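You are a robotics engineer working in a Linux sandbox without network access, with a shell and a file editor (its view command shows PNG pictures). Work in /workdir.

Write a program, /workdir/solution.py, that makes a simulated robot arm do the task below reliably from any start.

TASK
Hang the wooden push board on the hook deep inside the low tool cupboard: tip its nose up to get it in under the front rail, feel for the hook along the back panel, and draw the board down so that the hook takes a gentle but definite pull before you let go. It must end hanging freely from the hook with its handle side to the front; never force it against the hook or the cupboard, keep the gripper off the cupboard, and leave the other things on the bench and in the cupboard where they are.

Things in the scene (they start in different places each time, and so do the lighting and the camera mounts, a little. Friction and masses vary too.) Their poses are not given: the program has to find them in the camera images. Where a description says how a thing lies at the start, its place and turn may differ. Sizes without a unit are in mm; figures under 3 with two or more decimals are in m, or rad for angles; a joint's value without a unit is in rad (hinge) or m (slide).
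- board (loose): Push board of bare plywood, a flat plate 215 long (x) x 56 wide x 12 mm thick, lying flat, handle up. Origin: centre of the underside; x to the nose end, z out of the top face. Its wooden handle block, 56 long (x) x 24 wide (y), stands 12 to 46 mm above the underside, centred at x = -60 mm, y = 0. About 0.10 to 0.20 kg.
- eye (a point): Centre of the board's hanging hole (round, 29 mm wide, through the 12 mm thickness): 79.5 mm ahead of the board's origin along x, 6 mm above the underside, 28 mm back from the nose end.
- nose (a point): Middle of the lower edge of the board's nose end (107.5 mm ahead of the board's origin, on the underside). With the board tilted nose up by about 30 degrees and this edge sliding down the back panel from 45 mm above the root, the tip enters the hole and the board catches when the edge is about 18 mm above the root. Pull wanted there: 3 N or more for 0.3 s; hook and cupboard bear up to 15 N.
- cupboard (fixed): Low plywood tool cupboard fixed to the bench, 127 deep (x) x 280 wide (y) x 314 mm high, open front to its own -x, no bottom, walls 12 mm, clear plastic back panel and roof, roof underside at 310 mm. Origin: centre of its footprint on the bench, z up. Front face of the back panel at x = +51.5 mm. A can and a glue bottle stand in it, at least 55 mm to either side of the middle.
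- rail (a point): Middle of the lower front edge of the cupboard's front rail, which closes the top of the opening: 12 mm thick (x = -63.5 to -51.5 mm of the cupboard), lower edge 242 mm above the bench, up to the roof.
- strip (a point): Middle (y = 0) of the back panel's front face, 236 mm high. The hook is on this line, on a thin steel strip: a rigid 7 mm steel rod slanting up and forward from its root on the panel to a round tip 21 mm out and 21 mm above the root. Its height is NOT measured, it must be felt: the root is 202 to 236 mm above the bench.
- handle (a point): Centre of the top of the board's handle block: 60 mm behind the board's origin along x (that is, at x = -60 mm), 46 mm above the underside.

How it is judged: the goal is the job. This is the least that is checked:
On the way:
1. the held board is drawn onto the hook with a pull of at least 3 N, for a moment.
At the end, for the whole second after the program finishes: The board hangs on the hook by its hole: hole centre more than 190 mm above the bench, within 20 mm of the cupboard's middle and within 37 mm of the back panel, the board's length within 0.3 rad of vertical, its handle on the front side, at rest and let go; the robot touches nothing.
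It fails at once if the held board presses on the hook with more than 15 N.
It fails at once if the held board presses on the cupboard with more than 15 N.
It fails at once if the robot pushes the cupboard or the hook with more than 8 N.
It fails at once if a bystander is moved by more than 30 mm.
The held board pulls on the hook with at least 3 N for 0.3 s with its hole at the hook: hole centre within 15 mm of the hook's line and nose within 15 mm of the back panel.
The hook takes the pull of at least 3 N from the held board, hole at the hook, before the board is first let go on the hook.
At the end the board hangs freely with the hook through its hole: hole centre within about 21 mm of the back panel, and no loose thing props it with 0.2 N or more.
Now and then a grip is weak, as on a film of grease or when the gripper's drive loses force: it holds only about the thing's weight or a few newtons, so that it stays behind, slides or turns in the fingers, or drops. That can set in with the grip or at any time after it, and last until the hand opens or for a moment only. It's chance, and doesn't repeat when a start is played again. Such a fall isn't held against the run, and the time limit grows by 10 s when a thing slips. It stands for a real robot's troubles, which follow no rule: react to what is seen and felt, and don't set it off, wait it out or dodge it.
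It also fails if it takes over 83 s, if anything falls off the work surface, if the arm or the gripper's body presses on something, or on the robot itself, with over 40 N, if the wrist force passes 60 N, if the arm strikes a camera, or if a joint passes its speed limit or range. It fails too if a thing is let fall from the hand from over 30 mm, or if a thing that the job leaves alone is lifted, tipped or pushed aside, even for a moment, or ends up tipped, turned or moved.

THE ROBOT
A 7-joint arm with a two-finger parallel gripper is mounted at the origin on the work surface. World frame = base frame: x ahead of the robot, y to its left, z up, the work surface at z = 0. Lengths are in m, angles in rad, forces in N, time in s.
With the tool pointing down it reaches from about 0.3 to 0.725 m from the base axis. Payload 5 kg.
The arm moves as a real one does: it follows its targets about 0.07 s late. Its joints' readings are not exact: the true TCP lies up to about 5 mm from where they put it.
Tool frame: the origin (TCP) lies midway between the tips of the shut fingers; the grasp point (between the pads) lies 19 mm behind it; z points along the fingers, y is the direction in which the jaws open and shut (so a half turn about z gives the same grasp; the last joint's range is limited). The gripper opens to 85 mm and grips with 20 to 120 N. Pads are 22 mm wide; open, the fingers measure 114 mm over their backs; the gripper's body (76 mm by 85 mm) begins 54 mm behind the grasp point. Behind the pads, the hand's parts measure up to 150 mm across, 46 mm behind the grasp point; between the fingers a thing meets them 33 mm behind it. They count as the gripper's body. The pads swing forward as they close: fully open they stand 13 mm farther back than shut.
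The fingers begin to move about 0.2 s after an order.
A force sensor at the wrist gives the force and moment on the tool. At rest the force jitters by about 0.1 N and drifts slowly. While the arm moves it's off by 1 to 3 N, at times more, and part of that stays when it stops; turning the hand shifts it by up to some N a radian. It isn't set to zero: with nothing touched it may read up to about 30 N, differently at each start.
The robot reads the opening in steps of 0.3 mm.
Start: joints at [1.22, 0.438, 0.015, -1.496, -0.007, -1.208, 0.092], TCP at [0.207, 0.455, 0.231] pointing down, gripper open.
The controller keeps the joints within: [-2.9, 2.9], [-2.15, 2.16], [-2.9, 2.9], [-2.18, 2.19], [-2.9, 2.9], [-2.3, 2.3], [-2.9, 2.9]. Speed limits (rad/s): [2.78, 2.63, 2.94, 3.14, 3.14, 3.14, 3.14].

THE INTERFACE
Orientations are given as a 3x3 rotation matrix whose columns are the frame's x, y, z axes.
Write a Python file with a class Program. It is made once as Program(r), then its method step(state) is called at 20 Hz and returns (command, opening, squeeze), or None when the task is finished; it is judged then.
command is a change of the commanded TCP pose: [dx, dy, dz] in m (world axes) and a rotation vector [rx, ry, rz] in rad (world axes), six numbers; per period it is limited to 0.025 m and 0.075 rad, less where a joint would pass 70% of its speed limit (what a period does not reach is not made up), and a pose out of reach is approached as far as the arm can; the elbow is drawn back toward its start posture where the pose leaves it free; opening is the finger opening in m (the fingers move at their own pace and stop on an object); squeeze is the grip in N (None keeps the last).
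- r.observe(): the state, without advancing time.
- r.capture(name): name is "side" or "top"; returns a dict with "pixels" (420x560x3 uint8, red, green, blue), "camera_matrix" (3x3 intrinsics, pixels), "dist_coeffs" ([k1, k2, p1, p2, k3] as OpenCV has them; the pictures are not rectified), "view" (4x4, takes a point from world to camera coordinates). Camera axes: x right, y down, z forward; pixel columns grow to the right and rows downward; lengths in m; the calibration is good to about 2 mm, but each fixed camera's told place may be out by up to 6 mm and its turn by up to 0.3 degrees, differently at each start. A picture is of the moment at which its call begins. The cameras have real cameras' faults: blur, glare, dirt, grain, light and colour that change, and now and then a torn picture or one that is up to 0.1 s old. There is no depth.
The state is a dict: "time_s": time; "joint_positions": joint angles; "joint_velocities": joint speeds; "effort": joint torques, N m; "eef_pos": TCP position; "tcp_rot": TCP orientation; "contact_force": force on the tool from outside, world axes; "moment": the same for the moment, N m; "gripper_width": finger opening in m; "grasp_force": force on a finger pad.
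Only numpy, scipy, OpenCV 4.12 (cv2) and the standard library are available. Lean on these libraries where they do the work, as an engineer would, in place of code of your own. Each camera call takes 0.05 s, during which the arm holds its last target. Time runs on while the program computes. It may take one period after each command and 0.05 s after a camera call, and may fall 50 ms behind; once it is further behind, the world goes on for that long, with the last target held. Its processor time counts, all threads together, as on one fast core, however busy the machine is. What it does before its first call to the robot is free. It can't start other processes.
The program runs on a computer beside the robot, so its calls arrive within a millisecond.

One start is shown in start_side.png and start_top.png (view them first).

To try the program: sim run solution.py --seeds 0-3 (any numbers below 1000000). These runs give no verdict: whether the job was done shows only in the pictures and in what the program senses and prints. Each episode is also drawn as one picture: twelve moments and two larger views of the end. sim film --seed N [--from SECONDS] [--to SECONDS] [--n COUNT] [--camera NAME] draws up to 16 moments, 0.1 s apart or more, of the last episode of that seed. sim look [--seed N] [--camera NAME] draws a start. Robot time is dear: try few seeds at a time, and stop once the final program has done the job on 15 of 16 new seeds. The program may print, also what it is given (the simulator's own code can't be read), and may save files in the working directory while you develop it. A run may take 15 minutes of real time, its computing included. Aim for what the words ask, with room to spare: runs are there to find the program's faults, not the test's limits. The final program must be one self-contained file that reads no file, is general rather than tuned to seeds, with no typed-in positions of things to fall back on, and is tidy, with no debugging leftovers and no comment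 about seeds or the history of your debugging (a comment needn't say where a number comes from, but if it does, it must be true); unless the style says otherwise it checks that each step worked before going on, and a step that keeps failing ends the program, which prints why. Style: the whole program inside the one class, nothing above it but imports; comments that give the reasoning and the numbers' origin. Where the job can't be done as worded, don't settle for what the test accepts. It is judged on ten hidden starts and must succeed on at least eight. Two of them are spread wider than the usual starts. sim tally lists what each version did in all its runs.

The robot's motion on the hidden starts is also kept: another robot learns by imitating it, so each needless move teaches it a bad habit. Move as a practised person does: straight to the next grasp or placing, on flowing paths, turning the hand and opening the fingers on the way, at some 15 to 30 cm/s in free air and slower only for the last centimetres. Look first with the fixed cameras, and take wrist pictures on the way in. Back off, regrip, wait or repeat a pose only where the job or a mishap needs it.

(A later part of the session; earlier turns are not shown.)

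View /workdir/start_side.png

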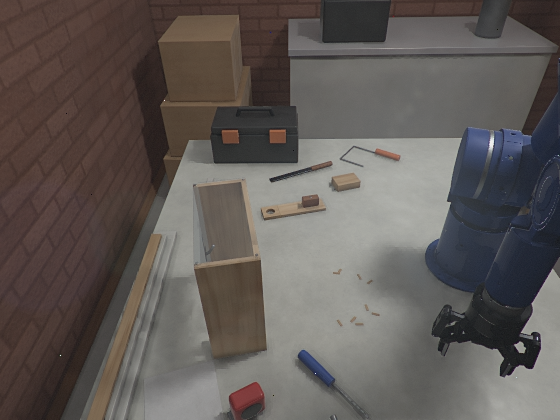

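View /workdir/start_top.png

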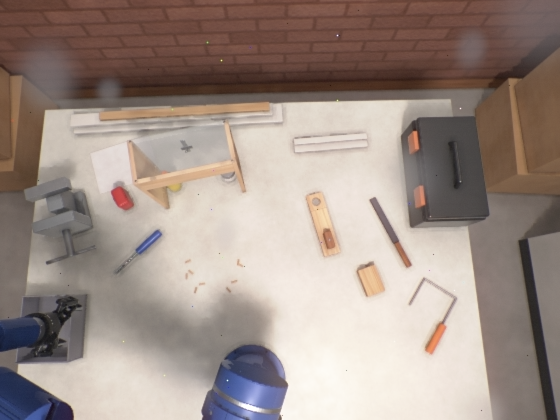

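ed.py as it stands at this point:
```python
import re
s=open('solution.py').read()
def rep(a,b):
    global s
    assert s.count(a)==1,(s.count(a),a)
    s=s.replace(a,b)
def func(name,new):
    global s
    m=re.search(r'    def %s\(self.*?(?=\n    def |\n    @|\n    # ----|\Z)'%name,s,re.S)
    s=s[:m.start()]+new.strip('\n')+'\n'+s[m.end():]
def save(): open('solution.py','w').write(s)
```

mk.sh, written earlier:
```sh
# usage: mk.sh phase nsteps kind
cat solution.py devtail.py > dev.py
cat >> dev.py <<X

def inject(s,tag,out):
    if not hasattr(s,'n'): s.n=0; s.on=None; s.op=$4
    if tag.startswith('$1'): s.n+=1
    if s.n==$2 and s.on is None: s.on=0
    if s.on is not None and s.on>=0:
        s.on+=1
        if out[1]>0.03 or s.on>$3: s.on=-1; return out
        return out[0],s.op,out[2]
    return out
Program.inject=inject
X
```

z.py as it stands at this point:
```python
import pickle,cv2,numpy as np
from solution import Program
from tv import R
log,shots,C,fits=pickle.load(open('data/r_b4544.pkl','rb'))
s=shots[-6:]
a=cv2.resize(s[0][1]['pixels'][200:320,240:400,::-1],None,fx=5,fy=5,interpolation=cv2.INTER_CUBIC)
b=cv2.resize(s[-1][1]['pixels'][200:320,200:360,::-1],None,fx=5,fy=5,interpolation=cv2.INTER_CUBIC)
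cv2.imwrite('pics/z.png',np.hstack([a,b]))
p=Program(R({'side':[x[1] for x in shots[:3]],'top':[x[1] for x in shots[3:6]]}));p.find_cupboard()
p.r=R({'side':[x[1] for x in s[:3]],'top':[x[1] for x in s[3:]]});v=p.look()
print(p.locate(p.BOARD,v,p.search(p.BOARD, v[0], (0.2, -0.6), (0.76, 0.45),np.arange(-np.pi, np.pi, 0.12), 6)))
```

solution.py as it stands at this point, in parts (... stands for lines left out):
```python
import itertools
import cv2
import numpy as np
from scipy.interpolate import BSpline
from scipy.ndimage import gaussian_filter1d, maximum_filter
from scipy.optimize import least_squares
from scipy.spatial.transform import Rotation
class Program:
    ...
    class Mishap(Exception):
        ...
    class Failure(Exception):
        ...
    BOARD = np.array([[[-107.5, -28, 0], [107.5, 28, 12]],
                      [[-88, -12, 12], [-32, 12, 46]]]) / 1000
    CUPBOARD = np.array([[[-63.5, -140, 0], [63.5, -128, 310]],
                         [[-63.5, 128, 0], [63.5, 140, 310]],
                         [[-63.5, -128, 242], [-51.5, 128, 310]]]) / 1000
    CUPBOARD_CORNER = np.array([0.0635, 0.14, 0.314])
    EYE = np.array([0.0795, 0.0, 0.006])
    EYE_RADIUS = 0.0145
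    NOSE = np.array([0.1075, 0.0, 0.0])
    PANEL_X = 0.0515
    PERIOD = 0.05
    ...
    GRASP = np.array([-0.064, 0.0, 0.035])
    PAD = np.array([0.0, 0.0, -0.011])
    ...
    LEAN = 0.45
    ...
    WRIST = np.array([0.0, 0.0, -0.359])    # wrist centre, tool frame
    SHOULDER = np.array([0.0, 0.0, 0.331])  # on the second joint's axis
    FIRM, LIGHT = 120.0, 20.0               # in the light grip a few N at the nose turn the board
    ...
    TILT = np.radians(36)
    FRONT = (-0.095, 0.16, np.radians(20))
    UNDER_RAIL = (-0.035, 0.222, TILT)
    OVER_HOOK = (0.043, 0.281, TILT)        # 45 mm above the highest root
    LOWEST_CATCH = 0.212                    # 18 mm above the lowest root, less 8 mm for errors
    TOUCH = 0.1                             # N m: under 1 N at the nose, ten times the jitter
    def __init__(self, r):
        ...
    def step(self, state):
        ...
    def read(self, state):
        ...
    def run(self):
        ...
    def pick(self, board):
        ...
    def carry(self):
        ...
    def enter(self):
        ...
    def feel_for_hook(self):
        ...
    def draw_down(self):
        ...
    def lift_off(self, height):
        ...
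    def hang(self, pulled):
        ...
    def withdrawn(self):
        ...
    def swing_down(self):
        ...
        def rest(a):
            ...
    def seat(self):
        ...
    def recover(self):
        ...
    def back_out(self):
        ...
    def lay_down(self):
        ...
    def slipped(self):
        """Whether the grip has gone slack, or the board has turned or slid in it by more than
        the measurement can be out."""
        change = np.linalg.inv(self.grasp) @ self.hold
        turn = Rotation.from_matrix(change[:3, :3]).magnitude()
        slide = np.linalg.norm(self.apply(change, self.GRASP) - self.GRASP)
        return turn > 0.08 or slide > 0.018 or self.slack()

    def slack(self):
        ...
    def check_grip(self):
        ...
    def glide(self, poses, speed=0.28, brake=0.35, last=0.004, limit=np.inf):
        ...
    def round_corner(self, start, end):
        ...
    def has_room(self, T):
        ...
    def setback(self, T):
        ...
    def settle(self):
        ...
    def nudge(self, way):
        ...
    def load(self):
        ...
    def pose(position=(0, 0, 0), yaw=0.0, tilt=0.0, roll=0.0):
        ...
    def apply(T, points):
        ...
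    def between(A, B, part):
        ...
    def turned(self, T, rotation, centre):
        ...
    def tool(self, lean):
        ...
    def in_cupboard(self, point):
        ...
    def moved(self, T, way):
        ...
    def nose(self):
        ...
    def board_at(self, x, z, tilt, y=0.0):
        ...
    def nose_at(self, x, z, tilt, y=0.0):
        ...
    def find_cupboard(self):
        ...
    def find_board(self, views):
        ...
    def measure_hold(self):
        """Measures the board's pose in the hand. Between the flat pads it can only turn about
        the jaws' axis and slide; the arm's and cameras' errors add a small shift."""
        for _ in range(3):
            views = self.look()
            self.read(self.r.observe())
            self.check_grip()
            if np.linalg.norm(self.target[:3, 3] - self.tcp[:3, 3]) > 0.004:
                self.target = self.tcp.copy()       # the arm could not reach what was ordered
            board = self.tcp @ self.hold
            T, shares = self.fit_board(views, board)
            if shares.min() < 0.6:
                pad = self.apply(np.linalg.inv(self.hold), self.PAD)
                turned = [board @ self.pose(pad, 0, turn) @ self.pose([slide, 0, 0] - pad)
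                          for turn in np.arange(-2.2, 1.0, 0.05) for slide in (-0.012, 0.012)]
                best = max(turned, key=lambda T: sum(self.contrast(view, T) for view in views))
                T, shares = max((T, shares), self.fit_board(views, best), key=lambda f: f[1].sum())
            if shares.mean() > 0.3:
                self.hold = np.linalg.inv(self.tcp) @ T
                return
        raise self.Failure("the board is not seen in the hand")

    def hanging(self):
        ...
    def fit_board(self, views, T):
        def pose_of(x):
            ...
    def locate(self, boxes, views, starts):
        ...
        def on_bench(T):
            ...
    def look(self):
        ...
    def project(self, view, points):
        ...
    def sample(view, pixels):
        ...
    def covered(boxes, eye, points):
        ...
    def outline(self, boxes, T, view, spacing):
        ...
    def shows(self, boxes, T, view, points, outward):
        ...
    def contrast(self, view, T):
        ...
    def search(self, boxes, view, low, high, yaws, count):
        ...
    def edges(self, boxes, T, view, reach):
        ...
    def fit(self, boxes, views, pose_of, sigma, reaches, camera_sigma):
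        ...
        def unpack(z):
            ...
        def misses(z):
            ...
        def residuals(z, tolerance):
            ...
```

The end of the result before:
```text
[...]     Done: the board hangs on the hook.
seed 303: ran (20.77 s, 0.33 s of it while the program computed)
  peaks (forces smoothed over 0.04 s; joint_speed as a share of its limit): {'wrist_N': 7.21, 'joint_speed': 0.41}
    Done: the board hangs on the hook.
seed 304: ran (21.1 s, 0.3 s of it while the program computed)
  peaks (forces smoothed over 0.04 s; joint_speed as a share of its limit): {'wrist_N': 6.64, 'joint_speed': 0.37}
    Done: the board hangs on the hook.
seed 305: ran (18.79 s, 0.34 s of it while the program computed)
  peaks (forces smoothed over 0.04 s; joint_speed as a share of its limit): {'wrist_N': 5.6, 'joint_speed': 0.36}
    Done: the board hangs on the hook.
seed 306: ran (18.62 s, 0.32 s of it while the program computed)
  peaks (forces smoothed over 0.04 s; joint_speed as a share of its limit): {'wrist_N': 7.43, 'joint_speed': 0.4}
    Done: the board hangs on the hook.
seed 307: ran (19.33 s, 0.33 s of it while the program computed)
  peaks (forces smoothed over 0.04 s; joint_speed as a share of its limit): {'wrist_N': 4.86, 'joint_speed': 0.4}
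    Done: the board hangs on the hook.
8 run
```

```bash
cd /workdir && sim run solution.py --seeds 308-315 | grep -v -e "printed:" -e picture; sim tally | tail -2; python3 - <<'E'
import cv2,glob,numpy as np
t=[]
for s in range(300,316):
    im=cv2.imread(sorted(glob.glob('pics/film_*_%d.png'%s))[-1])[675:,:600]
    c=cv2.resize(im[90:270,120:360],(360,270),interpolation=cv2.INTER_CUBIC);cv2.putText(c,str(s),(5,20),0,.7,(0,255,255),2);t.append(c)
cv2.imwrite('pics/z.png',np.vstack([np.hstack(t[i:i+4]) for i in range(0,16,4)]))
E
```

View /workdir/pics/z.png

```text
seed 308: ran (19.79 s, 0.34 s of it while the program computed)
  peaks (forces smoothed over 0.04 s; joint_speed as a share of its limit): {'wrist_N': 9.35, 'joint_speed': 0.37}
    Done: the board hangs on the hook.
seed 309: ran (20.63 s, 0.38 s of it while the program computed)
  peaks (forces smoothed over 0.04 s; joint_speed as a share of its limit): {'wrist_N': 6.25, 'joint_speed': 0.38}
    Done: the board hangs on the hook.
seed 310: ran (21.19 s, 0.39 s of it while the program computed)
  peaks (forces smoothed over 0.04 s; joint_speed as a share of its limit): {'wrist_N': 8.46, 'joint_speed': 0.38}
    Done: the board hangs on the hook.
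seed 311: ran (32.47 s, 1.02 s of it while the program computed)
  peaks (forces smoothed over 0.04 s; joint_speed as a share of its limit): {'wrist_N': 26.37, 'joint_speed': 0.4}
    Mishap: the hand or the board met something on its way
    Done: the board hangs on the hook.
seed 312: ran (22.17 s, 0.47 s of it while the program computed)
  peaks (forces smoothed over 0.04 s; joint_speed as a share of its limit): {'wrist_N': 6.5, 'joint_speed': 0.38}
    Done: the board hangs on the hook.
seed 313: ran (21.4 s, 0.35 s of it while the program computed)
  peaks (forces smoothed over 0.04 s; joint_speed as a share of its limit): {'wrist_N': 8.51, 'joint_speed': 0.38}
    Done: the board hangs on the hook.
seed 314: ran (22.02 s, 0.53 s of it while the program computed)
  peaks (forces smoothed over 0.04 s; joint_speed as a share of its limit): {'wrist_N': 5.09, 'joint_speed': 0.4}
    Done: the board hangs on the hook.
seed 315: ran (21.74 s, 0.34 s of it while the program computed)
  peaks (forces smoothed over 0.04 s; joint_speed as a share of its limit): {'wrist_N': 7.95, 'joint_speed': 0.41}
    Done: the board hangs on the hook.
8 run
version 36, dev.py: 1 runs, on seeds 206; peak wrist force 5 N, highest fall 2 mm, largest shift of a thing to be left alone 0 mm
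version 37, solution.py as it stands: 16 runs, on seeds 300-315; peak wrist force 26 N, highest fall 5 mm, largest shift of a thing to be left alone 0 mm
```

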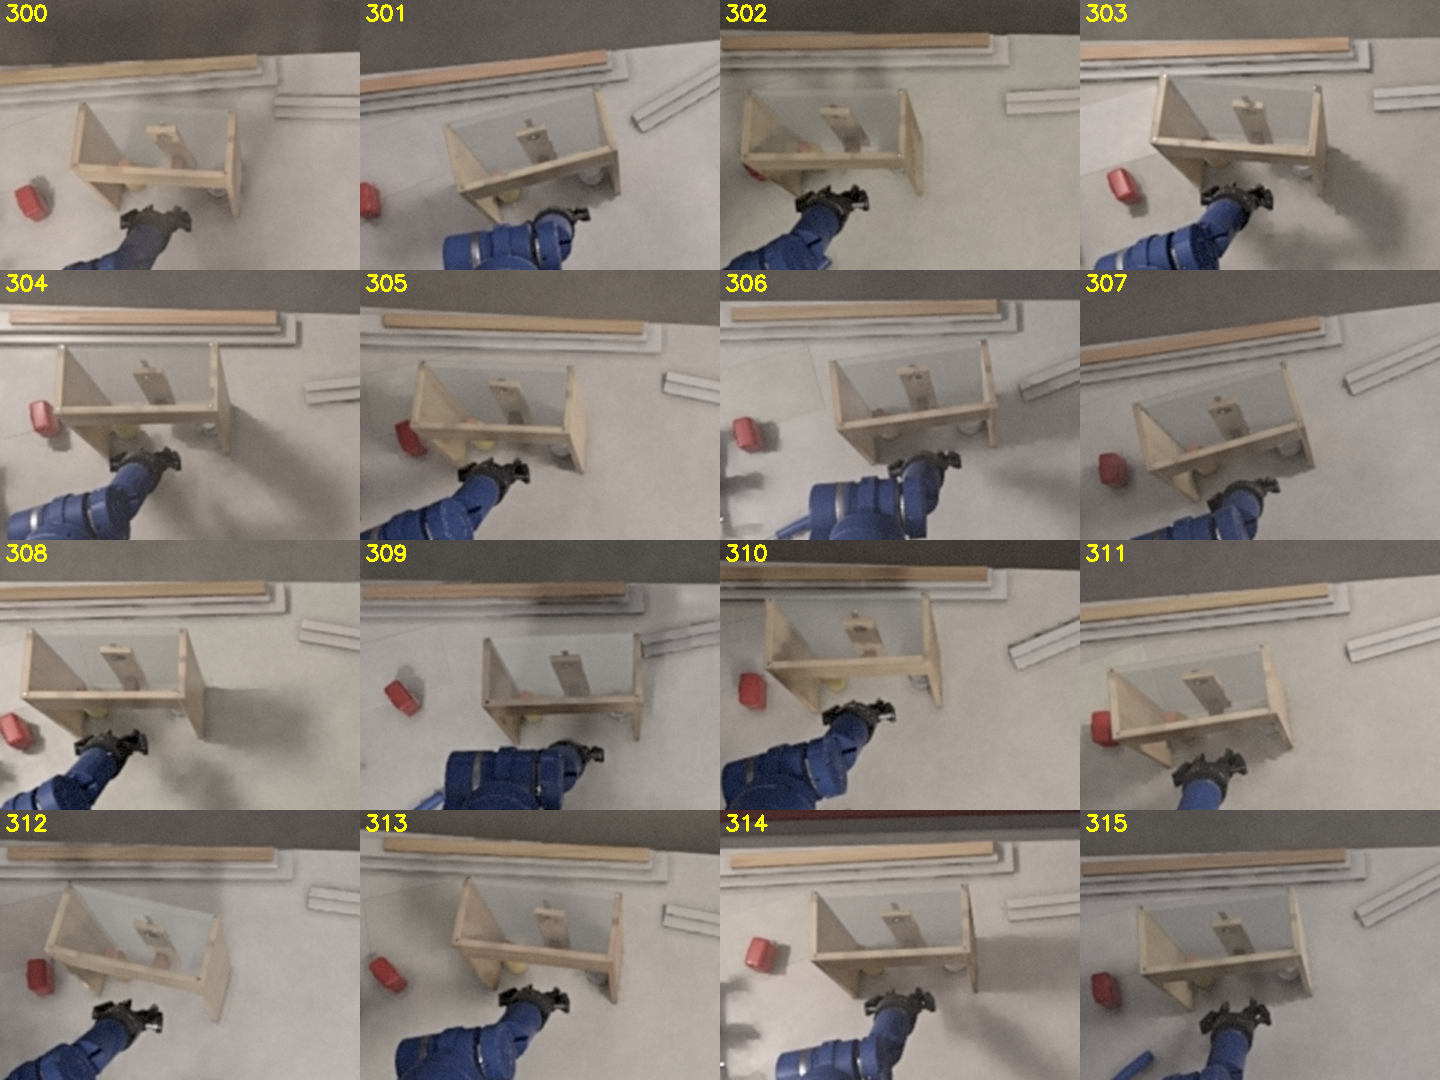

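```bash
cd /workdir && cp $(ls pics/film_*_311.png | tail -1) pics/z2.png; sim film --seed 311 --from 6 --to 19 --n 16 --camera side
```

View /workdir/pics/z2.png

```text
picture: /workdir/pics/part_8_311.png
```

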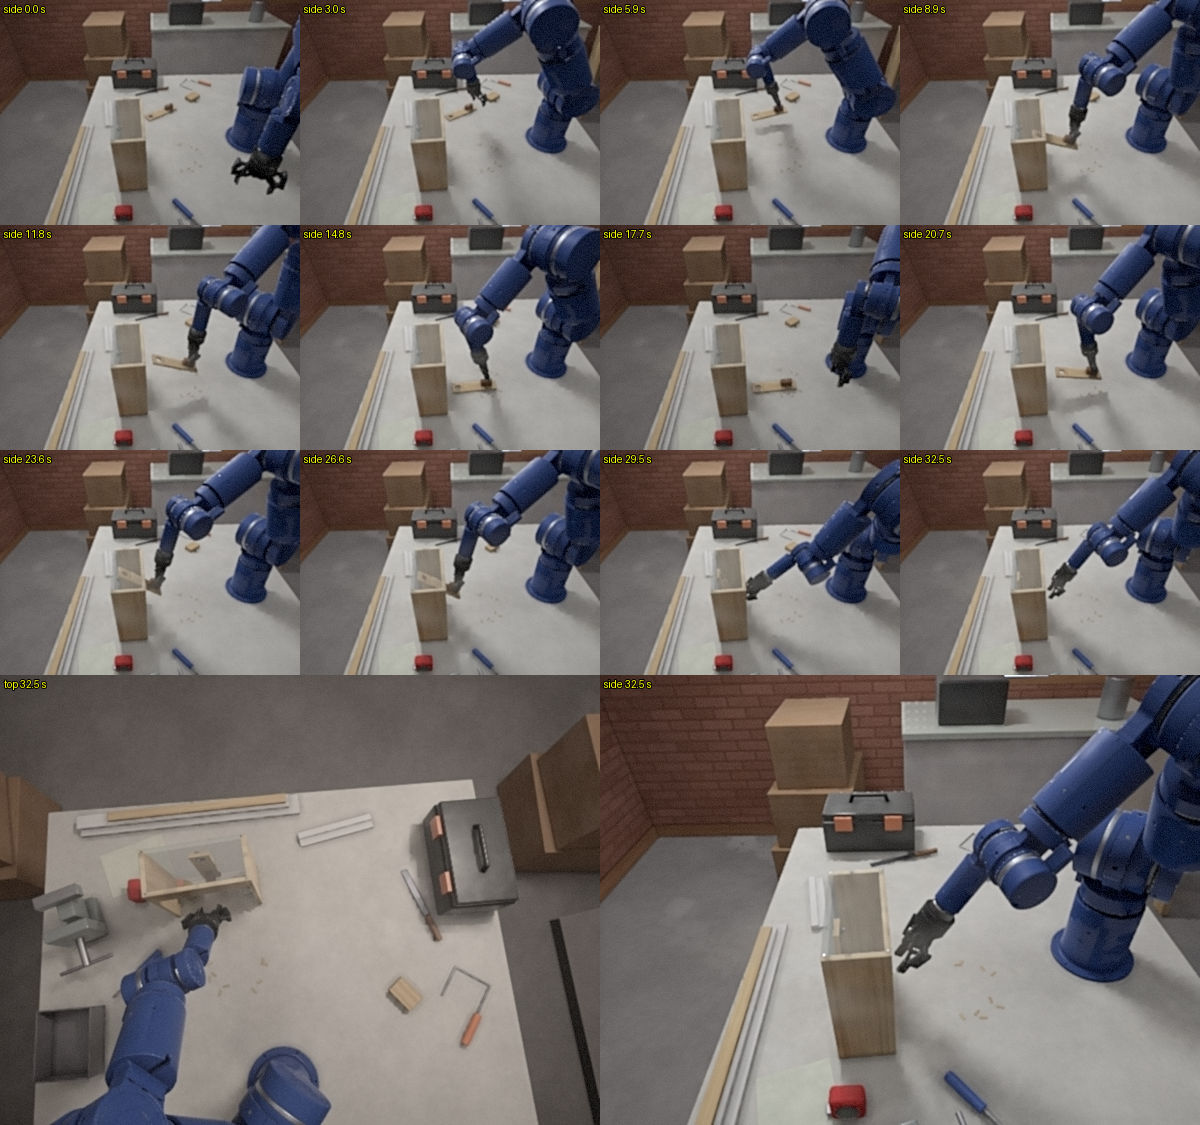

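```bash
cd /workdir && sim film --seed 311 --from 8.2 --to 10.4 --n 12 --camera side;  sim film --seed 311 --from 8.2 --to 10.4 --n 12 --camera top
```

View /workdir/pics/part_9_311.png

```text
picture: /workdir/pics/part_9_311.png
picture: /workdir/pics/part_10_311.png
```

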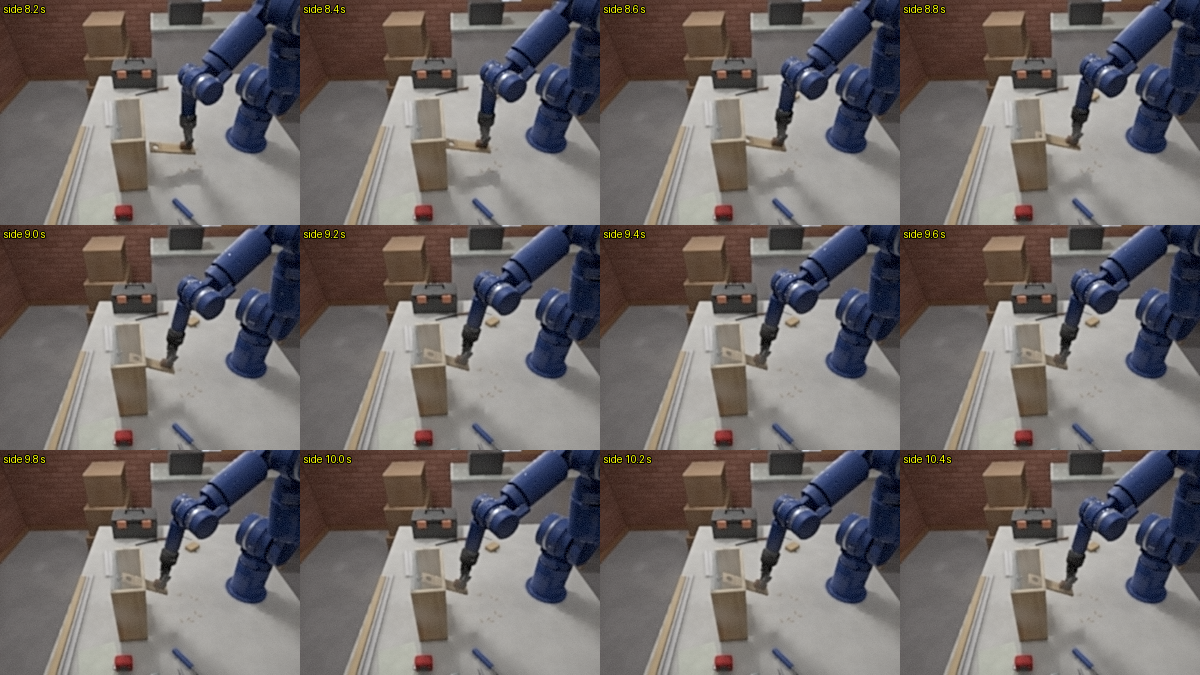

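```bash
cd /workdir && sim film --seed 311 --from 6.9 --to 8.4 --n 16 --camera side; sim film --seed 311 --from 8.5 --to 10.0 --n 16 --camera side; python3 - <<'E'
import cv2,numpy as np
t=[]
for n in(11,12):
    im=cv2.imread('pics/part_%d_311.png'%n);h,w=im.shape[0]//4,im.shape[1]//4
    for k in range(16):
        c=im[k//4*h:(k//4+1)*h,k%4*w:(k%4+1)*w]
        z=cv2.resize(c[95:175,110:215],(252,192),interpolation=cv2.INTER_CUBIC);z[:16,:70]=c[:16,:70];t.append(z)
t+= [t[0]*0]*4
cv2.imwrite('pics/z.png',np.vstack([np.hstack(t[i:i+6]) for i in range(0,36,6)]))
E
```

View /workdir/pics/z.png

```text
picture: /workdir/pics/part_11_311.png
picture: /workdir/pics/part_12_311.png
```

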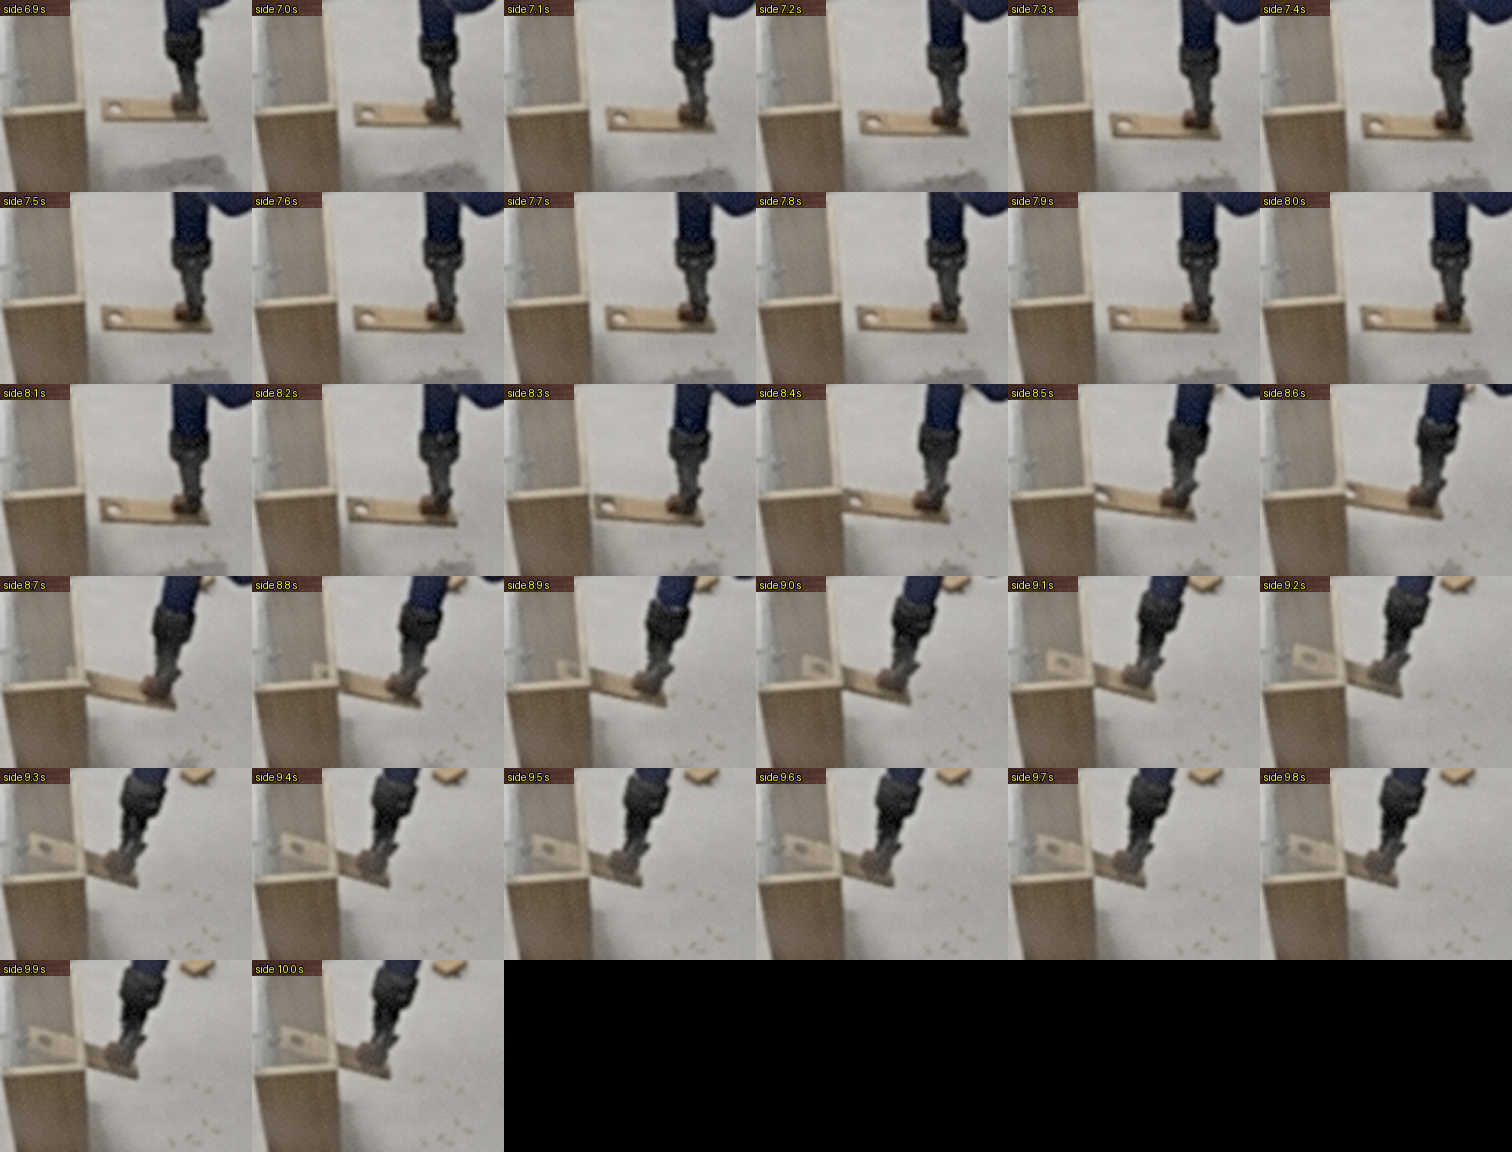

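```bash
cd /workdir && sim film --seed 311 --from 21.2 --to 24.2 --n 16 --camera side; cp pics/part_13_311.png pics/keep.png; cat solution.py devtail.py > dev.py && sim run dev.py --seeds 311 | grep -v picture; python3 - <<'E'
import cv2,numpy as np
t=[]
im=cv2.imread('pics/keep.png');h,w=im.shape[0]//4,im.shape[1]//4
for k in range(16):
        c=im[k//4*h:(k//4+1)*h,k%4*w:(k%4+1)*w]
        z=cv2.resize(c[95:175,110:215],(252,192),interpolation=cv2.INTER_CUBIC);z[:16,:70]=c[:16,:70];t.append(z)
t+= [t[0]*0]*2
cv2.imwrite('pics/z.png',np.vstack([np.hstack(t[i:i+6]) for i in range(0,18,6)]))
E
```

View /workdir/pics/z.png

```text
picture: /workdir/pics/part_13_311.png
seed 311: ran (18.72 s, 0.32 s of it while the program computed)
  peaks (forces smoothed over 0.04 s; joint_speed as a share of its limit): {'wrist_N': 4.35, 'joint_speed': 0.39}
  printed:
    board [ 0.458 -0.238] 0.56
    hold [-5.5  5.4  0.2] [-0.    -0.006 -0.003] [0.83 0.93] t=7.5
    Done: the board hangs on the hook.
    data/r_a2397.pkl [0.613 0.172] enter 3.2s 2.8N x=51.7,0.3,282; feel_ 1.9s 1.2N x=48.8,0.3,261; draw_ 0.6s 6.2N x=49.5,0.5,259; hang/swing/lift_ 0.5s 5.2N x=49.7,0.5,264; hang/swing 2.2s 1.4N x=49.1,1.2,278; hang 0.3s 1.9N x=0.0,0.0,0; ming 22 hang share [0.84] lean 0.45 tool 46 q4 -2.04
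1 run
```

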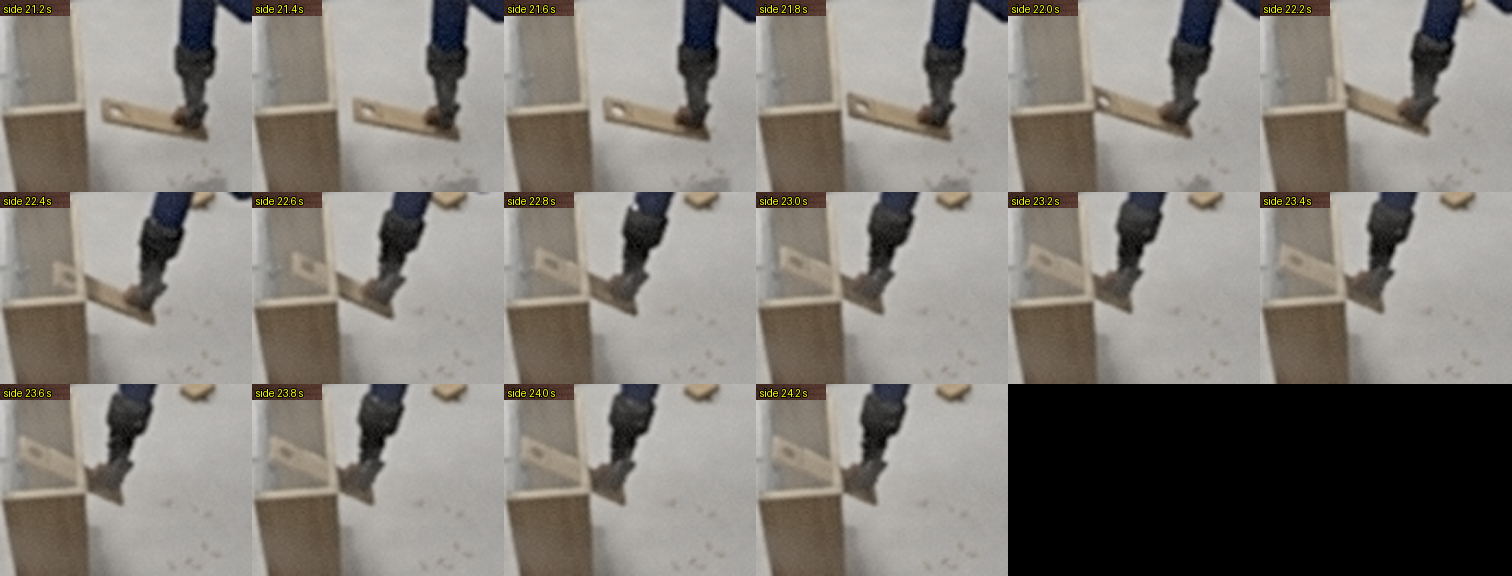

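```bash
cd /workdir && cat > tm.py <<'E'
import pickle,cv2,numpy as np,glob,time,sys
from scipy.spatial.transform import Rotation as Ro
from solution import Program
from multiprocessing import Pool
cv2.setNumThreads(1)
np.set_printoptions(precision=2,suppress=True,linewidth=200)
class R:
    def __init__(s,shots,st): s.set(shots);s.st=st
    def set(s,shots): s.d={n:[c for m,c,_ in shots if m==n] for n in('top','side')};s.i={'top':0,'side':0}
    def capture(s,n): s.i[n]+=1; return s.d[n][(s.i[n]-1)%len(s.d[n])]
    def observe(s): return s.st
def one(fn):
    log,shots,C,fits=pickle.load(open(fn,'rb'))
    if len(shots)>24: return ''
    st=[l for l in log if l[0]=='carry/settl'][-1][1]
    r=R(shots[:6],st);p=Program(r);p.find_cupboard();r.set(shots[6:12]);p.read(st);p.target=p.tcp.copy()
    p.hold=np.linalg.inv(p.tcp)@fits[0][1];p.measure_hold();true=p.hold.copy();out=[];tm=0
    for d in (.05,.1,.15,.2,.25,.3,.4,.6,1.):
      for sl,dy in((0,0),(.008,.005),(-.008,-.005)):
        p.hold=true@p.pose(p.GRASP,0,d)@p.pose(np.array([sl,dy,0])-p.GRASP)
        t=time.process_time()
        try: p.measure_hold()
        except p.Failure: out.append('F');continue
        tm=max(tm,time.process_time()-t)
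        e=np.linalg.norm(p.apply(p.hold,p.NOSE)-p.apply(true,p.NOSE));a=Ro.from_matrix((np.linalg.inv(true)@p.hold)[:3,:3]).magnitude()
        out.append('.' if e<.004 and a<.035 else 'o' if e<.01 and a<.08 else 'X')
      out.append(' ')
    return fn[7:12]+' '+''.join(out)+' %.2fs'%tm
if __name__=='__main__':
    with Pool() as P: print('\n'.join(x for x in P.map(one,sorted(glob.glob('data/r_*.pkl')),1) if x))
E
OMP_NUM_THREADS=1 python3 tm.py
```

```text
0915e ... ... ... oo. ... ... ... ... ...  0.71s
0f0a2 ... ... ... oo. ... ... ... ... ...  0.78s
1ba1c ... ... ... ooo ... ... ... ... ...  0.91s
1ec8f ... ... ... ooo ... ... ... ... ...  0.70s
2240b ... ... ... o.o ... ... ... ... ...  0.71s
46f51 ... ... ... ... ... ... ... ... ..o  0.73s
4a3fb ... ... ... ooo ... ... ... ... ...  0.72s
55350 ... ... ... ooo ... ... ... ... ...  1.01s
55668 ... ... ... ... ... ... ... ... ...  0.75s
6b8f5 ... ... ... ooo .o. ... ... ... ...  0.71s
96778 ... ... ... ooo ... ... ... ... ...  0.68s
9ef6d ... ... ... ooo ... ... ... ... ...  0.72s
a2397 ... ... ... ooo ... ... ... ... ...  0.74s
af3e9 ... ... ..o ... ... ... ... ... ...  0.75s
b4544 ... ... ... ooo ... ... ... ... ...  0.69s
c035e ... ... ... ooo ... ... ... ... ...  0.81s
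dffee ... ... ... ooo ... ... ... ... ...  0.70s
fa90e ... ... ... ... .o. ... ... ... ...  0.70s
```

```bash
cd /workdir && cat > t311.py <<'E'
from tm import *
log,shots,C,fits=pickle.load(open('data/r_a2397.pkl','rb'))
st=[l for l in log if l[0]=='carry/settl'][-1][1]
def tile(n,k,cols):
    im=cv2.imread('pics/part_%d_311.png'%n);w=im.shape[1]//cols;h=w*3//4
    return cv2.resize(im[k//cols*h:(k//cols+1)*h,k%cols*w:(k%cols+1)*w],(560,420),interpolation=cv2.INTER_CUBIC)[...,::-1].copy()
new=[(n,dict(c,pixels=tile(11,7+i%3,4) if n=='side' else tile(10,0,4)),t) for i,(n,c,t) in enumerate(shots[6:12])]
r=R(shots[:6],st);p=Program(r);p.find_cupboard();r.set(new);p.read(st);p.target=p.tcp.copy()
p.hold=p.grasp=np.linalg.inv(p.tcp)@fits[0][1]
fb=p.fit_board
def f(v,T):
    o=fb(v,T);ch=np.linalg.inv(fits[0][1])@o[0];print(Ro.from_matrix(ch[:3,:3]).as_rotvec(),1000*(p.apply(ch,p.GRASP)-p.GRASP),o[1]);return o
p.fit_board=f
p.measure_hold();print(p.slipped())
vs=p.look();ims=[]
for v in vs:
    c=r.d[v['name']][0];im=cv2.resize(cv2.undistort(c['pixels'],c['camera_matrix'],c['dist_coeffs'])[...,::-1],None,fx=5,fy=5,interpolation=cv2.INTER_CUBIC)
    for T,col in((fits[0][2][0],(0,0,255)),(p.tcp@p.hold,(0,255,0))):
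        q=p.project(v,p.apply(T,p.outline(p.BOARD,T,v,.008)[0]))
        for x in q: cv2.circle(im,tuple(((x+.5)*5).astype(int)),2,col,-1)
    u,w=(q.mean(0)*5).astype(int);ims.append(im[w-300:w+300,u-300:u+300])
cv2.imwrite('pics/z.png',np.hstack(ims))
E
python3 t311.py
```

View /workdir/pics/z.png

```text
[ 0.   -0.02  0.01] [  0.77   1.98 -14.71] [0.64 0.48]
[-0.    0.21 -0.  ] [-0.83  0.69 -9.99] [0.52 0.92]
True
```

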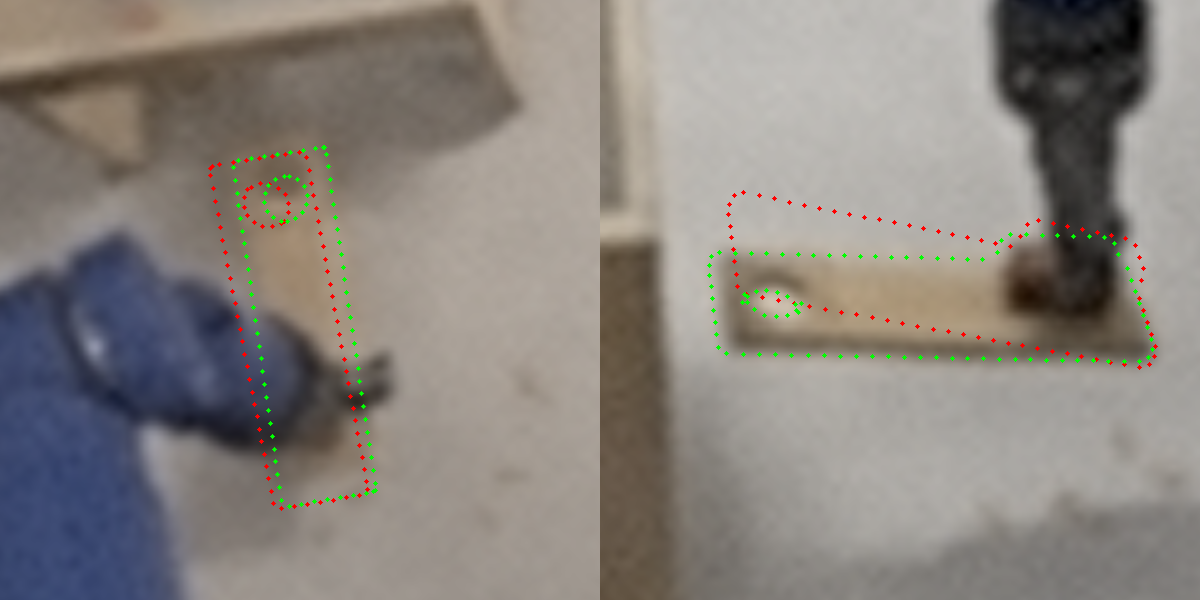

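```bash
cd /workdir && cp solution.py v37.py && python3 - <<'E'
from ed import *
rep('''            if shares.min() < 0.6:
                pad = self.apply(np.linalg.inv(self.hold), self.PAD)
                turned = [board @ self.pose(pad, 0, turn) @ self.pose([slide, 0, 0] - pad)
                          for turn in np.arange(-2.2, 1.0, 0.05) for slide in (-0.012, 0.012)]
                best = max(turned, key=lambda T: sum(self.contrast(view, T) for view in views))
                T, shares = max((T, shares), self.fit_board(views, best), key=lambda f: f[1].sum())
''','''            # A board that has drooped a little still half fits where it was expected, so small
            # turns are always compared, and after a poor fit all turns and slides.
            slips = [(turn, 0) for turn in (0, -0.15, -0.22, -0.29, -0.36)]
            if shares.min() < 0.6:
                slips += itertools.product(np.arange(-2.2, 1.0, 0.05), (-0.012, 0.012))
            pad = self.apply(np.linalg.inv(self.hold), self.PAD)
            poses = [board @ self.pose(pad, 0, turn) @ self.pose([slide, 0, 0] - pad)
                     for turn, slide in slips]
            best = np.argmax([sum(self.contrast(view, pose) for view in views) for pose in poses])
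            if best > 0:
                T, shares = max((T, shares), self.fit_board(views, poses[best]), key=lambda f: f[1].sum())
''')
rep('''        slide = np.linalg.norm(self.apply(change, self.GRASP) - self.GRASP)
        return turn > 0.08 or slide > 0.018 or self.slack()
''','''        slide = self.apply(change, self.GRASP) - self.GRASP
        return turn > 0.08 or np.linalg.norm(slide) > 0.018 or slide[2] < -0.01 or self.slack()
''')
save()
E
sed -i 's/if shares.min() < 0.6:/if shares.min() < 0.4:/' solution.py; python3 t311.py; sed -i 's/if shares.min() < 0.4:/if shares.min() < 0.6:/' solution.py
sed -i "s/for d in (.05,.1,/for d in (0,.05,.1,/; s/,.4,.6,1.):/,.4,.6):/" tm.py; OMP_NUM_THREADS=1 python3 tm.py
```

```text
[ 0.   -0.02  0.01] [  0.77   1.98 -14.71] [0.64 0.48]
[-0.    0.21 -0.  ] [ -3.19   0.15 -10.66] [0.53 0.93]
True
0915e ... ... ... ... ... ... ... ... ...  0.84s
0f0a2 ... ... ... ... ... ... ... ... ...  0.76s
1ba1c ... ... ... ... ... ... ... ... ...  0.81s
1ec8f ... ... ... ... ... ... ... ... ...  0.78s
2240b ... ... ... ... ... ... ... ... ...  0.76s
46f51 ... ... ... ... ... ... ... ... ..o  1.06s
4a3fb ... ... ... ... ... ... ... ... ...  0.87s
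55350 ... ... ... ... ... ... ... ... ...  0.74s
55668 ... ... ... ... ... ... ... ... ...  1.11s
6b8f5 ... ... ... ... ... ... ... ... ...  1.13s
96778 ... ... ... ... ... ... ... ... ...  1.10s
9ef6d ... ... ... ... ... ... ... ... ...  1.12s
a2397 ... ... ... ... ... ... ... ... ...  0.92s
af3e9 ... ... ... ... ... ... ... ... ...  1.03s
b4544 ... ... ... ... ... ... ... ... ...  0.74s
c035e ... ... ... ... ... ... ... ... ...  0.76s
dffee ... ... ... ... ... ... ... ... ...  0.87s
fa90e ... ... ... ... ... ... ... ... ...  0.88s
```

```bash
cd /workdir && grep -n "shares.min() <" solution.py; sh mk.sh carry 18 3 0.02395 && sim run dev.py --seeds 311 | grep -v picture
```

```text
595:            if shares.min() < 0.6:
seed 311: ran (28.12 s, 0.57 s of it while the program computed)
  peaks (forces smoothed over 0.04 s; joint_speed as a share of its limit): {'wrist_N': 5.41, 'joint_speed': 0.4}
  printed:
    board [ 0.458 -0.238] 0.56
    hold [-4.9  6.   0. ] [0.001 0.169 0.006] [0.88 0.95] t=7.4
    Mishap: the board slipped in the fingers and was laid down
    board [0.41  0.163] 0.11
    hold [-0.3  4.6 -1.7] [-0.    -0.014 -0.006] [0.89 0.95] t=16.5
    Done: the board hangs on the hook.
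    data/r_a2397.pkl [0.613 0.172] enter 3.1s 3.0N x=51.7,0.3,282; feel_ 1.9s 1.2N x=48.7,0.5,261; draw_ 0.9s 6.5N x=49.3,1.3,259; hang/swing/lift_ 0.4s 6.3N x=49.7,1.3,264; hang/swing 2.2s 1.1N x=48.6,4.6,277; hang 0.4s 1.5N x=0.0,0.0,0; ming 2 hang share [0.85] lean 0.40 tool 48 q4 -2.08
1 run
```

```bash
cd /workdir && sim run solution.py --seeds 400-407 | grep -v -e "printed:" -e picture
```

```text
seed 400: ran (20.53 s, 0.43 s of it while the program computed)
  peaks (forces smoothed over 0.04 s; joint_speed as a share of its limit): {'wrist_N': 6.82, 'joint_speed': 0.4}
    Done: the board hangs on the hook.
seed 401: ran (19.17 s, 0.42 s of it while the program computed)
  peaks (forces smoothed over 0.04 s; joint_speed as a share of its limit): {'wrist_N': 6.3, 'joint_speed': 0.4}
    Done: the board hangs on the hook.
seed 402: ran (21.74 s, 0.39 s of it while the program computed)
  peaks (forces smoothed over 0.04 s; joint_speed as a share of its limit): {'wrist_N': 5.97, 'joint_speed': 0.36}
    Done: the board hangs on the hook.
seed 403: ran (19.35 s, 0.45 s of it while the program computed)
  peaks (forces smoothed over 0.04 s; joint_speed as a share of its limit): {'wrist_N': 4.8, 'joint_speed': 0.38}
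    Done: the board hangs on the hook.
seed 404: ran (21.69 s, 0.29 s of it while the program computed)
  peaks (forces smoothed over 0.04 s; joint_speed as a share of its limit): {'wrist_N': 6.65, 'joint_speed': 0.4}
    Done: the board hangs on the hook.
seed 405: ran (20.27 s, 0.33 s of it while the program computed)
  peaks (forces smoothed over 0.04 s; joint_speed as a share of its limit): {'wrist_N': 7.61, 'joint_speed': 0.41}
    Done: the board hangs on the hook.
seed 406: ran (18.01 s, 0.21 s of it while the program computed)
  peaks (forces smoothed over 0.04 s; joint_speed as a share of its limit): {'wrist_N': 8.01, 'joint_speed': 0.4}
    Done: the board hangs on the hook.
seed 407: ran (19.89 s, 0.34 s of it while the program computed)
  peaks (forces smoothed over 0.04 s; joint_speed as a share of its limit): {'wrist_N': 6.89, 'joint_speed': 0.45}
    Done: the board hangs on the hook.
8 run
```

```bash
cd /workdir && sim run solution.py --seeds 408-415 | grep -v -e "printed:" -e picture; sim tally | tail -2; python3 - <<'E'
import cv2,glob,numpy as np
t=[]
for s in range(400,416):
    im=cv2.imread(sorted(glob.glob('pics/film_*_%d.png'%s))[-1])[675:,:600]
    c=cv2.resize(im[90:270,120:360],(360,270),interpolation=cv2.INTER_CUBIC);cv2.putText(c,str(s),(5,20),0,.7,(0,255,255),2);t.append(c)
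cv2.imwrite('pics/z.png',np.vstack([np.hstack(t[i:i+4]) for i in range(0,16,4)]))
E
sed -n 40,62p solution.py; sed -n 126,165p solution.py; grep -nE "seed|open\(|pickle" solution.py
```

View /workdir/pics/z.png

```text
seed 408: ran (20.93 s, 0.43 s of it while the program computed)
  peaks (forces smoothed over 0.04 s; joint_speed as a share of its limit): {'wrist_N': 8.05, 'joint_speed': 0.36}
    Done: the board hangs on the hook.
seed 409: ran (21.63 s, 0.33 s of it while the program computed)
  peaks (forces smoothed over 0.04 s; joint_speed as a share of its limit): {'wrist_N': 7.33, 'joint_speed': 0.41}
    Done: the board hangs on the hook.
seed 410: ran (19.3 s, 0.4 s of it while the program computed)
  peaks (forces smoothed over 0.04 s; joint_speed as a share of its limit): {'wrist_N': 8.3, 'joint_speed': 0.38}
    Done: the board hangs on the hook.
seed 411: ran (20.5 s, 0.45 s of it while the program computed)
  peaks (forces smoothed over 0.04 s; joint_speed as a share of its limit): {'wrist_N': 8.08, 'joint_speed': 0.36}
    Done: the board hangs on the hook.
seed 412: ran (20.45 s, 0.5 s of it while the program computed)
  peaks (forces smoothed over 0.04 s; joint_speed as a share of its limit): {'wrist_N': 5.61, 'joint_speed': 0.32}
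    Done: the board hangs on the hook.
seed 413: ran (20.87 s, 0.33 s of it while the program computed)
  peaks (forces smoothed over 0.04 s; joint_speed as a share of its limit): {'wrist_N': 4.83, 'joint_speed': 0.34}
    Done: the board hangs on the hook.
seed 414: ran (19.79 s, 0.39 s of it while the program computed)
  peaks (forces smoothed over 0.04 s; joint_speed as a share of its limit): {'wrist_N': 10.6, 'joint_speed': 0.38}
    Done: the board hangs on the hook.
seed 415: ran (18.98 s, 0.28 s of it while the program computed)
  peaks (forces smoothed over 0.04 s; joint_speed as a share of its limit): {'wrist_N': 4.73, 'joint_speed': 0.36}
    Done: the board hangs on the hook.
8 run
version 39, dev.py: 1 runs, on seeds 311; peak wrist force 5 N, highest fall 2 mm, largest shift of a thing to be left alone 0 mm
version 40, solution.py as it stands: 16 runs, on seeds 400-415; peak wrist force 11 N, highest fall 7 mm, largest shift of a thing to be left alone 0 mm
    PERIOD = 0.05

    # The middle of the pads' hold on the handle, in the board's frame and in the tool's. It
    # leaves the fingertips 12 mm above the plate.
    GRASP = np.array([-0.064, 0.0, 0.035])
    PAD = np.array([0.0, 0.0, -0.011])
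    # The hand leans toward the nose: the more, the further the arm can swing the board down
    # later. By the task's figures this much still keeps the gripper's body 17 mm from the rail.
    LEAN = 0.45
    # From fitting the arm's geometry to its joint and TCP readings.
    WRIST = np.array([0.0, 0.0, -0.359])    # wrist centre, tool frame
    SHOULDER = np.array([0.0, 0.0, 0.331])  # on the second joint's axis
    FIRM, LIGHT = 120.0, 20.0               # in the light grip a few N at the nose turn the board

    # The way in, as the nose's (x, z, tilt) in the cupboard's frame. At 36 degrees, a little
    # over the task's 30, the board has 12 mm above it to the rail and as much below it to the
    # highest hook, and the hook's tip meets the hole nearer its middle.
    TILT = np.radians(36)
    FRONT = (-0.095, 0.16, np.radians(20))
    UNDER_RAIL = (-0.035, 0.222, TILT)
    OVER_HOOK = (0.043, 0.281, TILT)        # 45 mm above the highest root
    LOWEST_CATCH = 0.212                    # 18 mm above the lowest root, less 8 mm for errors

            print("Stopped:", failure)

    def pick(self, board):
        """Grips the handle, with the hand as near to its full lean as reach and cupboard allow."""
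        for lean in np.arange(self.LEAN, -0.31, -0.05):
            grasp = board @ self.tool(lean)
            if self.has_room(grasp):
                break
        else:
            raise self.Failure("the board's handle is out of the hand's reach")
        path = [self.moved(grasp, [0, 0, up]) for up in (0.12, 0.045, 0)]
        self.opening, self.squeeze = 0.07, self.LIGHT
        yield from self.glide(self.round_corner(self.target, path[0]) + path, limit=20)

        # The pads swing forward as they close: a firm grip would jam the board on the bench.
        self.opening = 0.0
        for _ in range(24):
            yield self.target
            if self.width < 0.026 and not self.slack():
                break
        if not 0.018 < self.width < 0.026 or self.slack():
            raise self.Mishap("no grip on the 24 mm handle")
        self.hold = self.grasp = np.linalg.inv(self.tool(lean))

        # With too little lean the swing would stop short of 58 degrees, the elbow near its limit
        # and the wrist about 0.365 m from the shoulder. Then the board is first slid toward the
        # robot, nose on the bench, while the hand leans over, as the light grip allows.
        swung = self.apply(self.nose_at(self.PANEL_X, 0.24, np.radians(58)), self.WRIST)
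        if lean < (0.38 if np.linalg.norm(swung - self.SHOULDER) < 0.365 else 0.23):
            leaning = board @ self.tool(self.LEAN)
            back = self.setback(leaning)
            # Up a little, as the arm dips when it starts; then back; and over last, so that the
            # wrist sinks only once it is past the roof.
            path = [self.moved(grasp, [0, 0, 0.008]), self.moved(grasp, [-0.6 * back, 0, 0.008]),
                    self.moved(leaning, [-back, 0, 0.003])]
            yield from self.glide(path, speed=0.17, last=0.03, limit=35)
            self.hold = self.grasp = np.linalg.inv(self.tool(self.LEAN))

    def carry(self):
        """Lifts the board over the things on the bench and round the cupboard's corner."""
```

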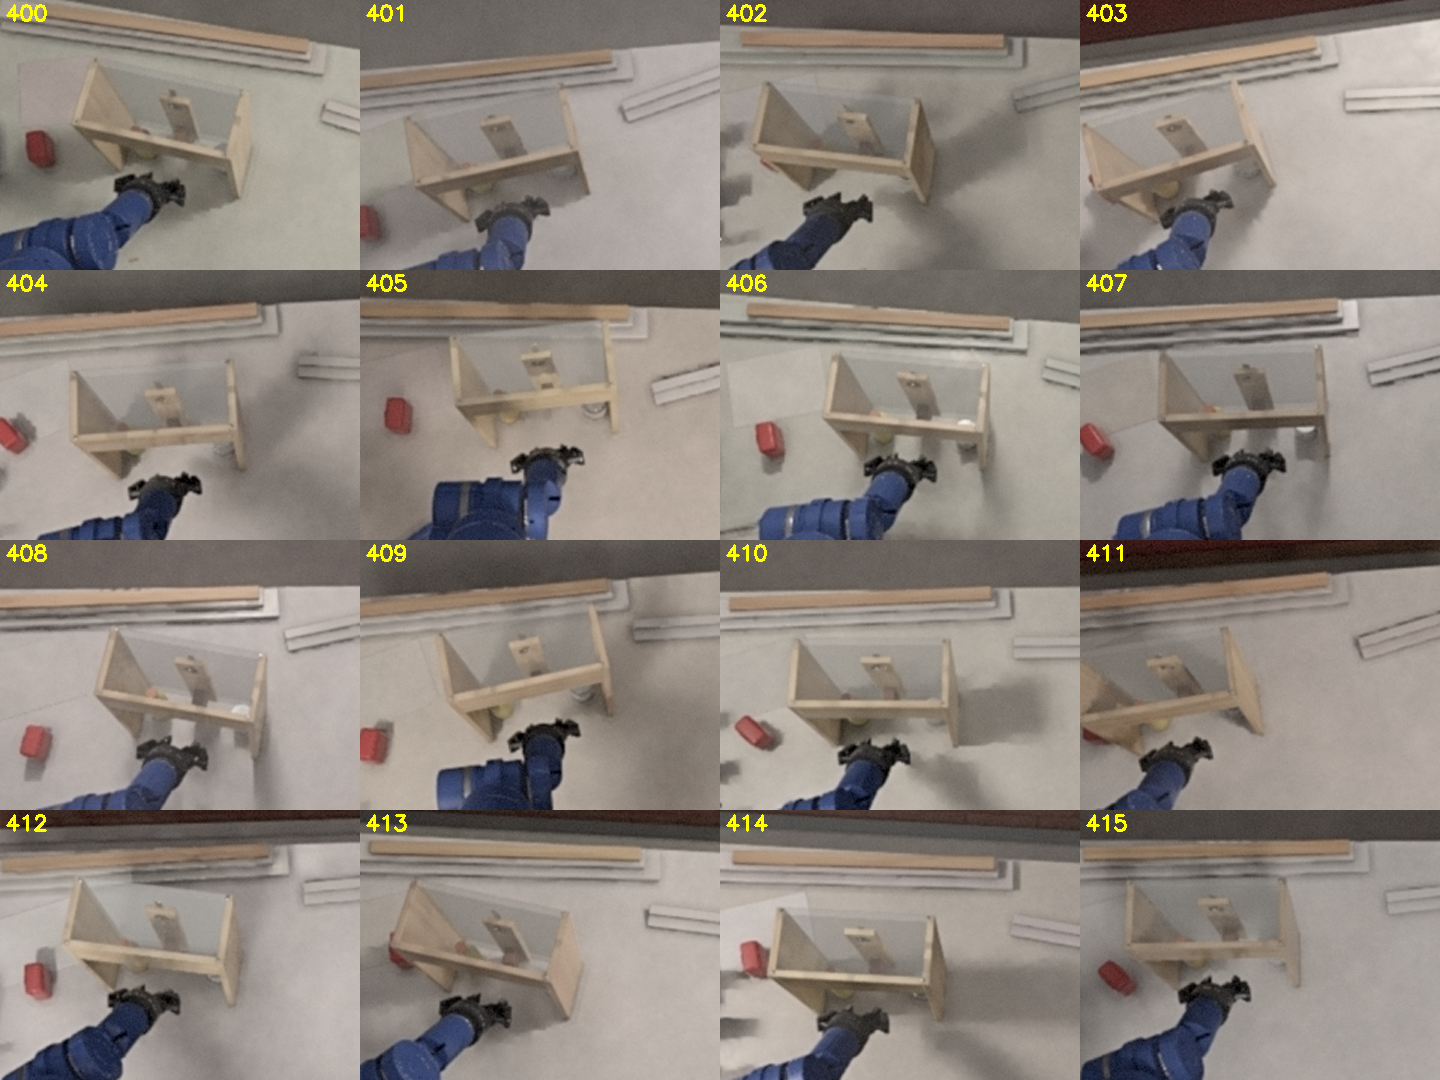

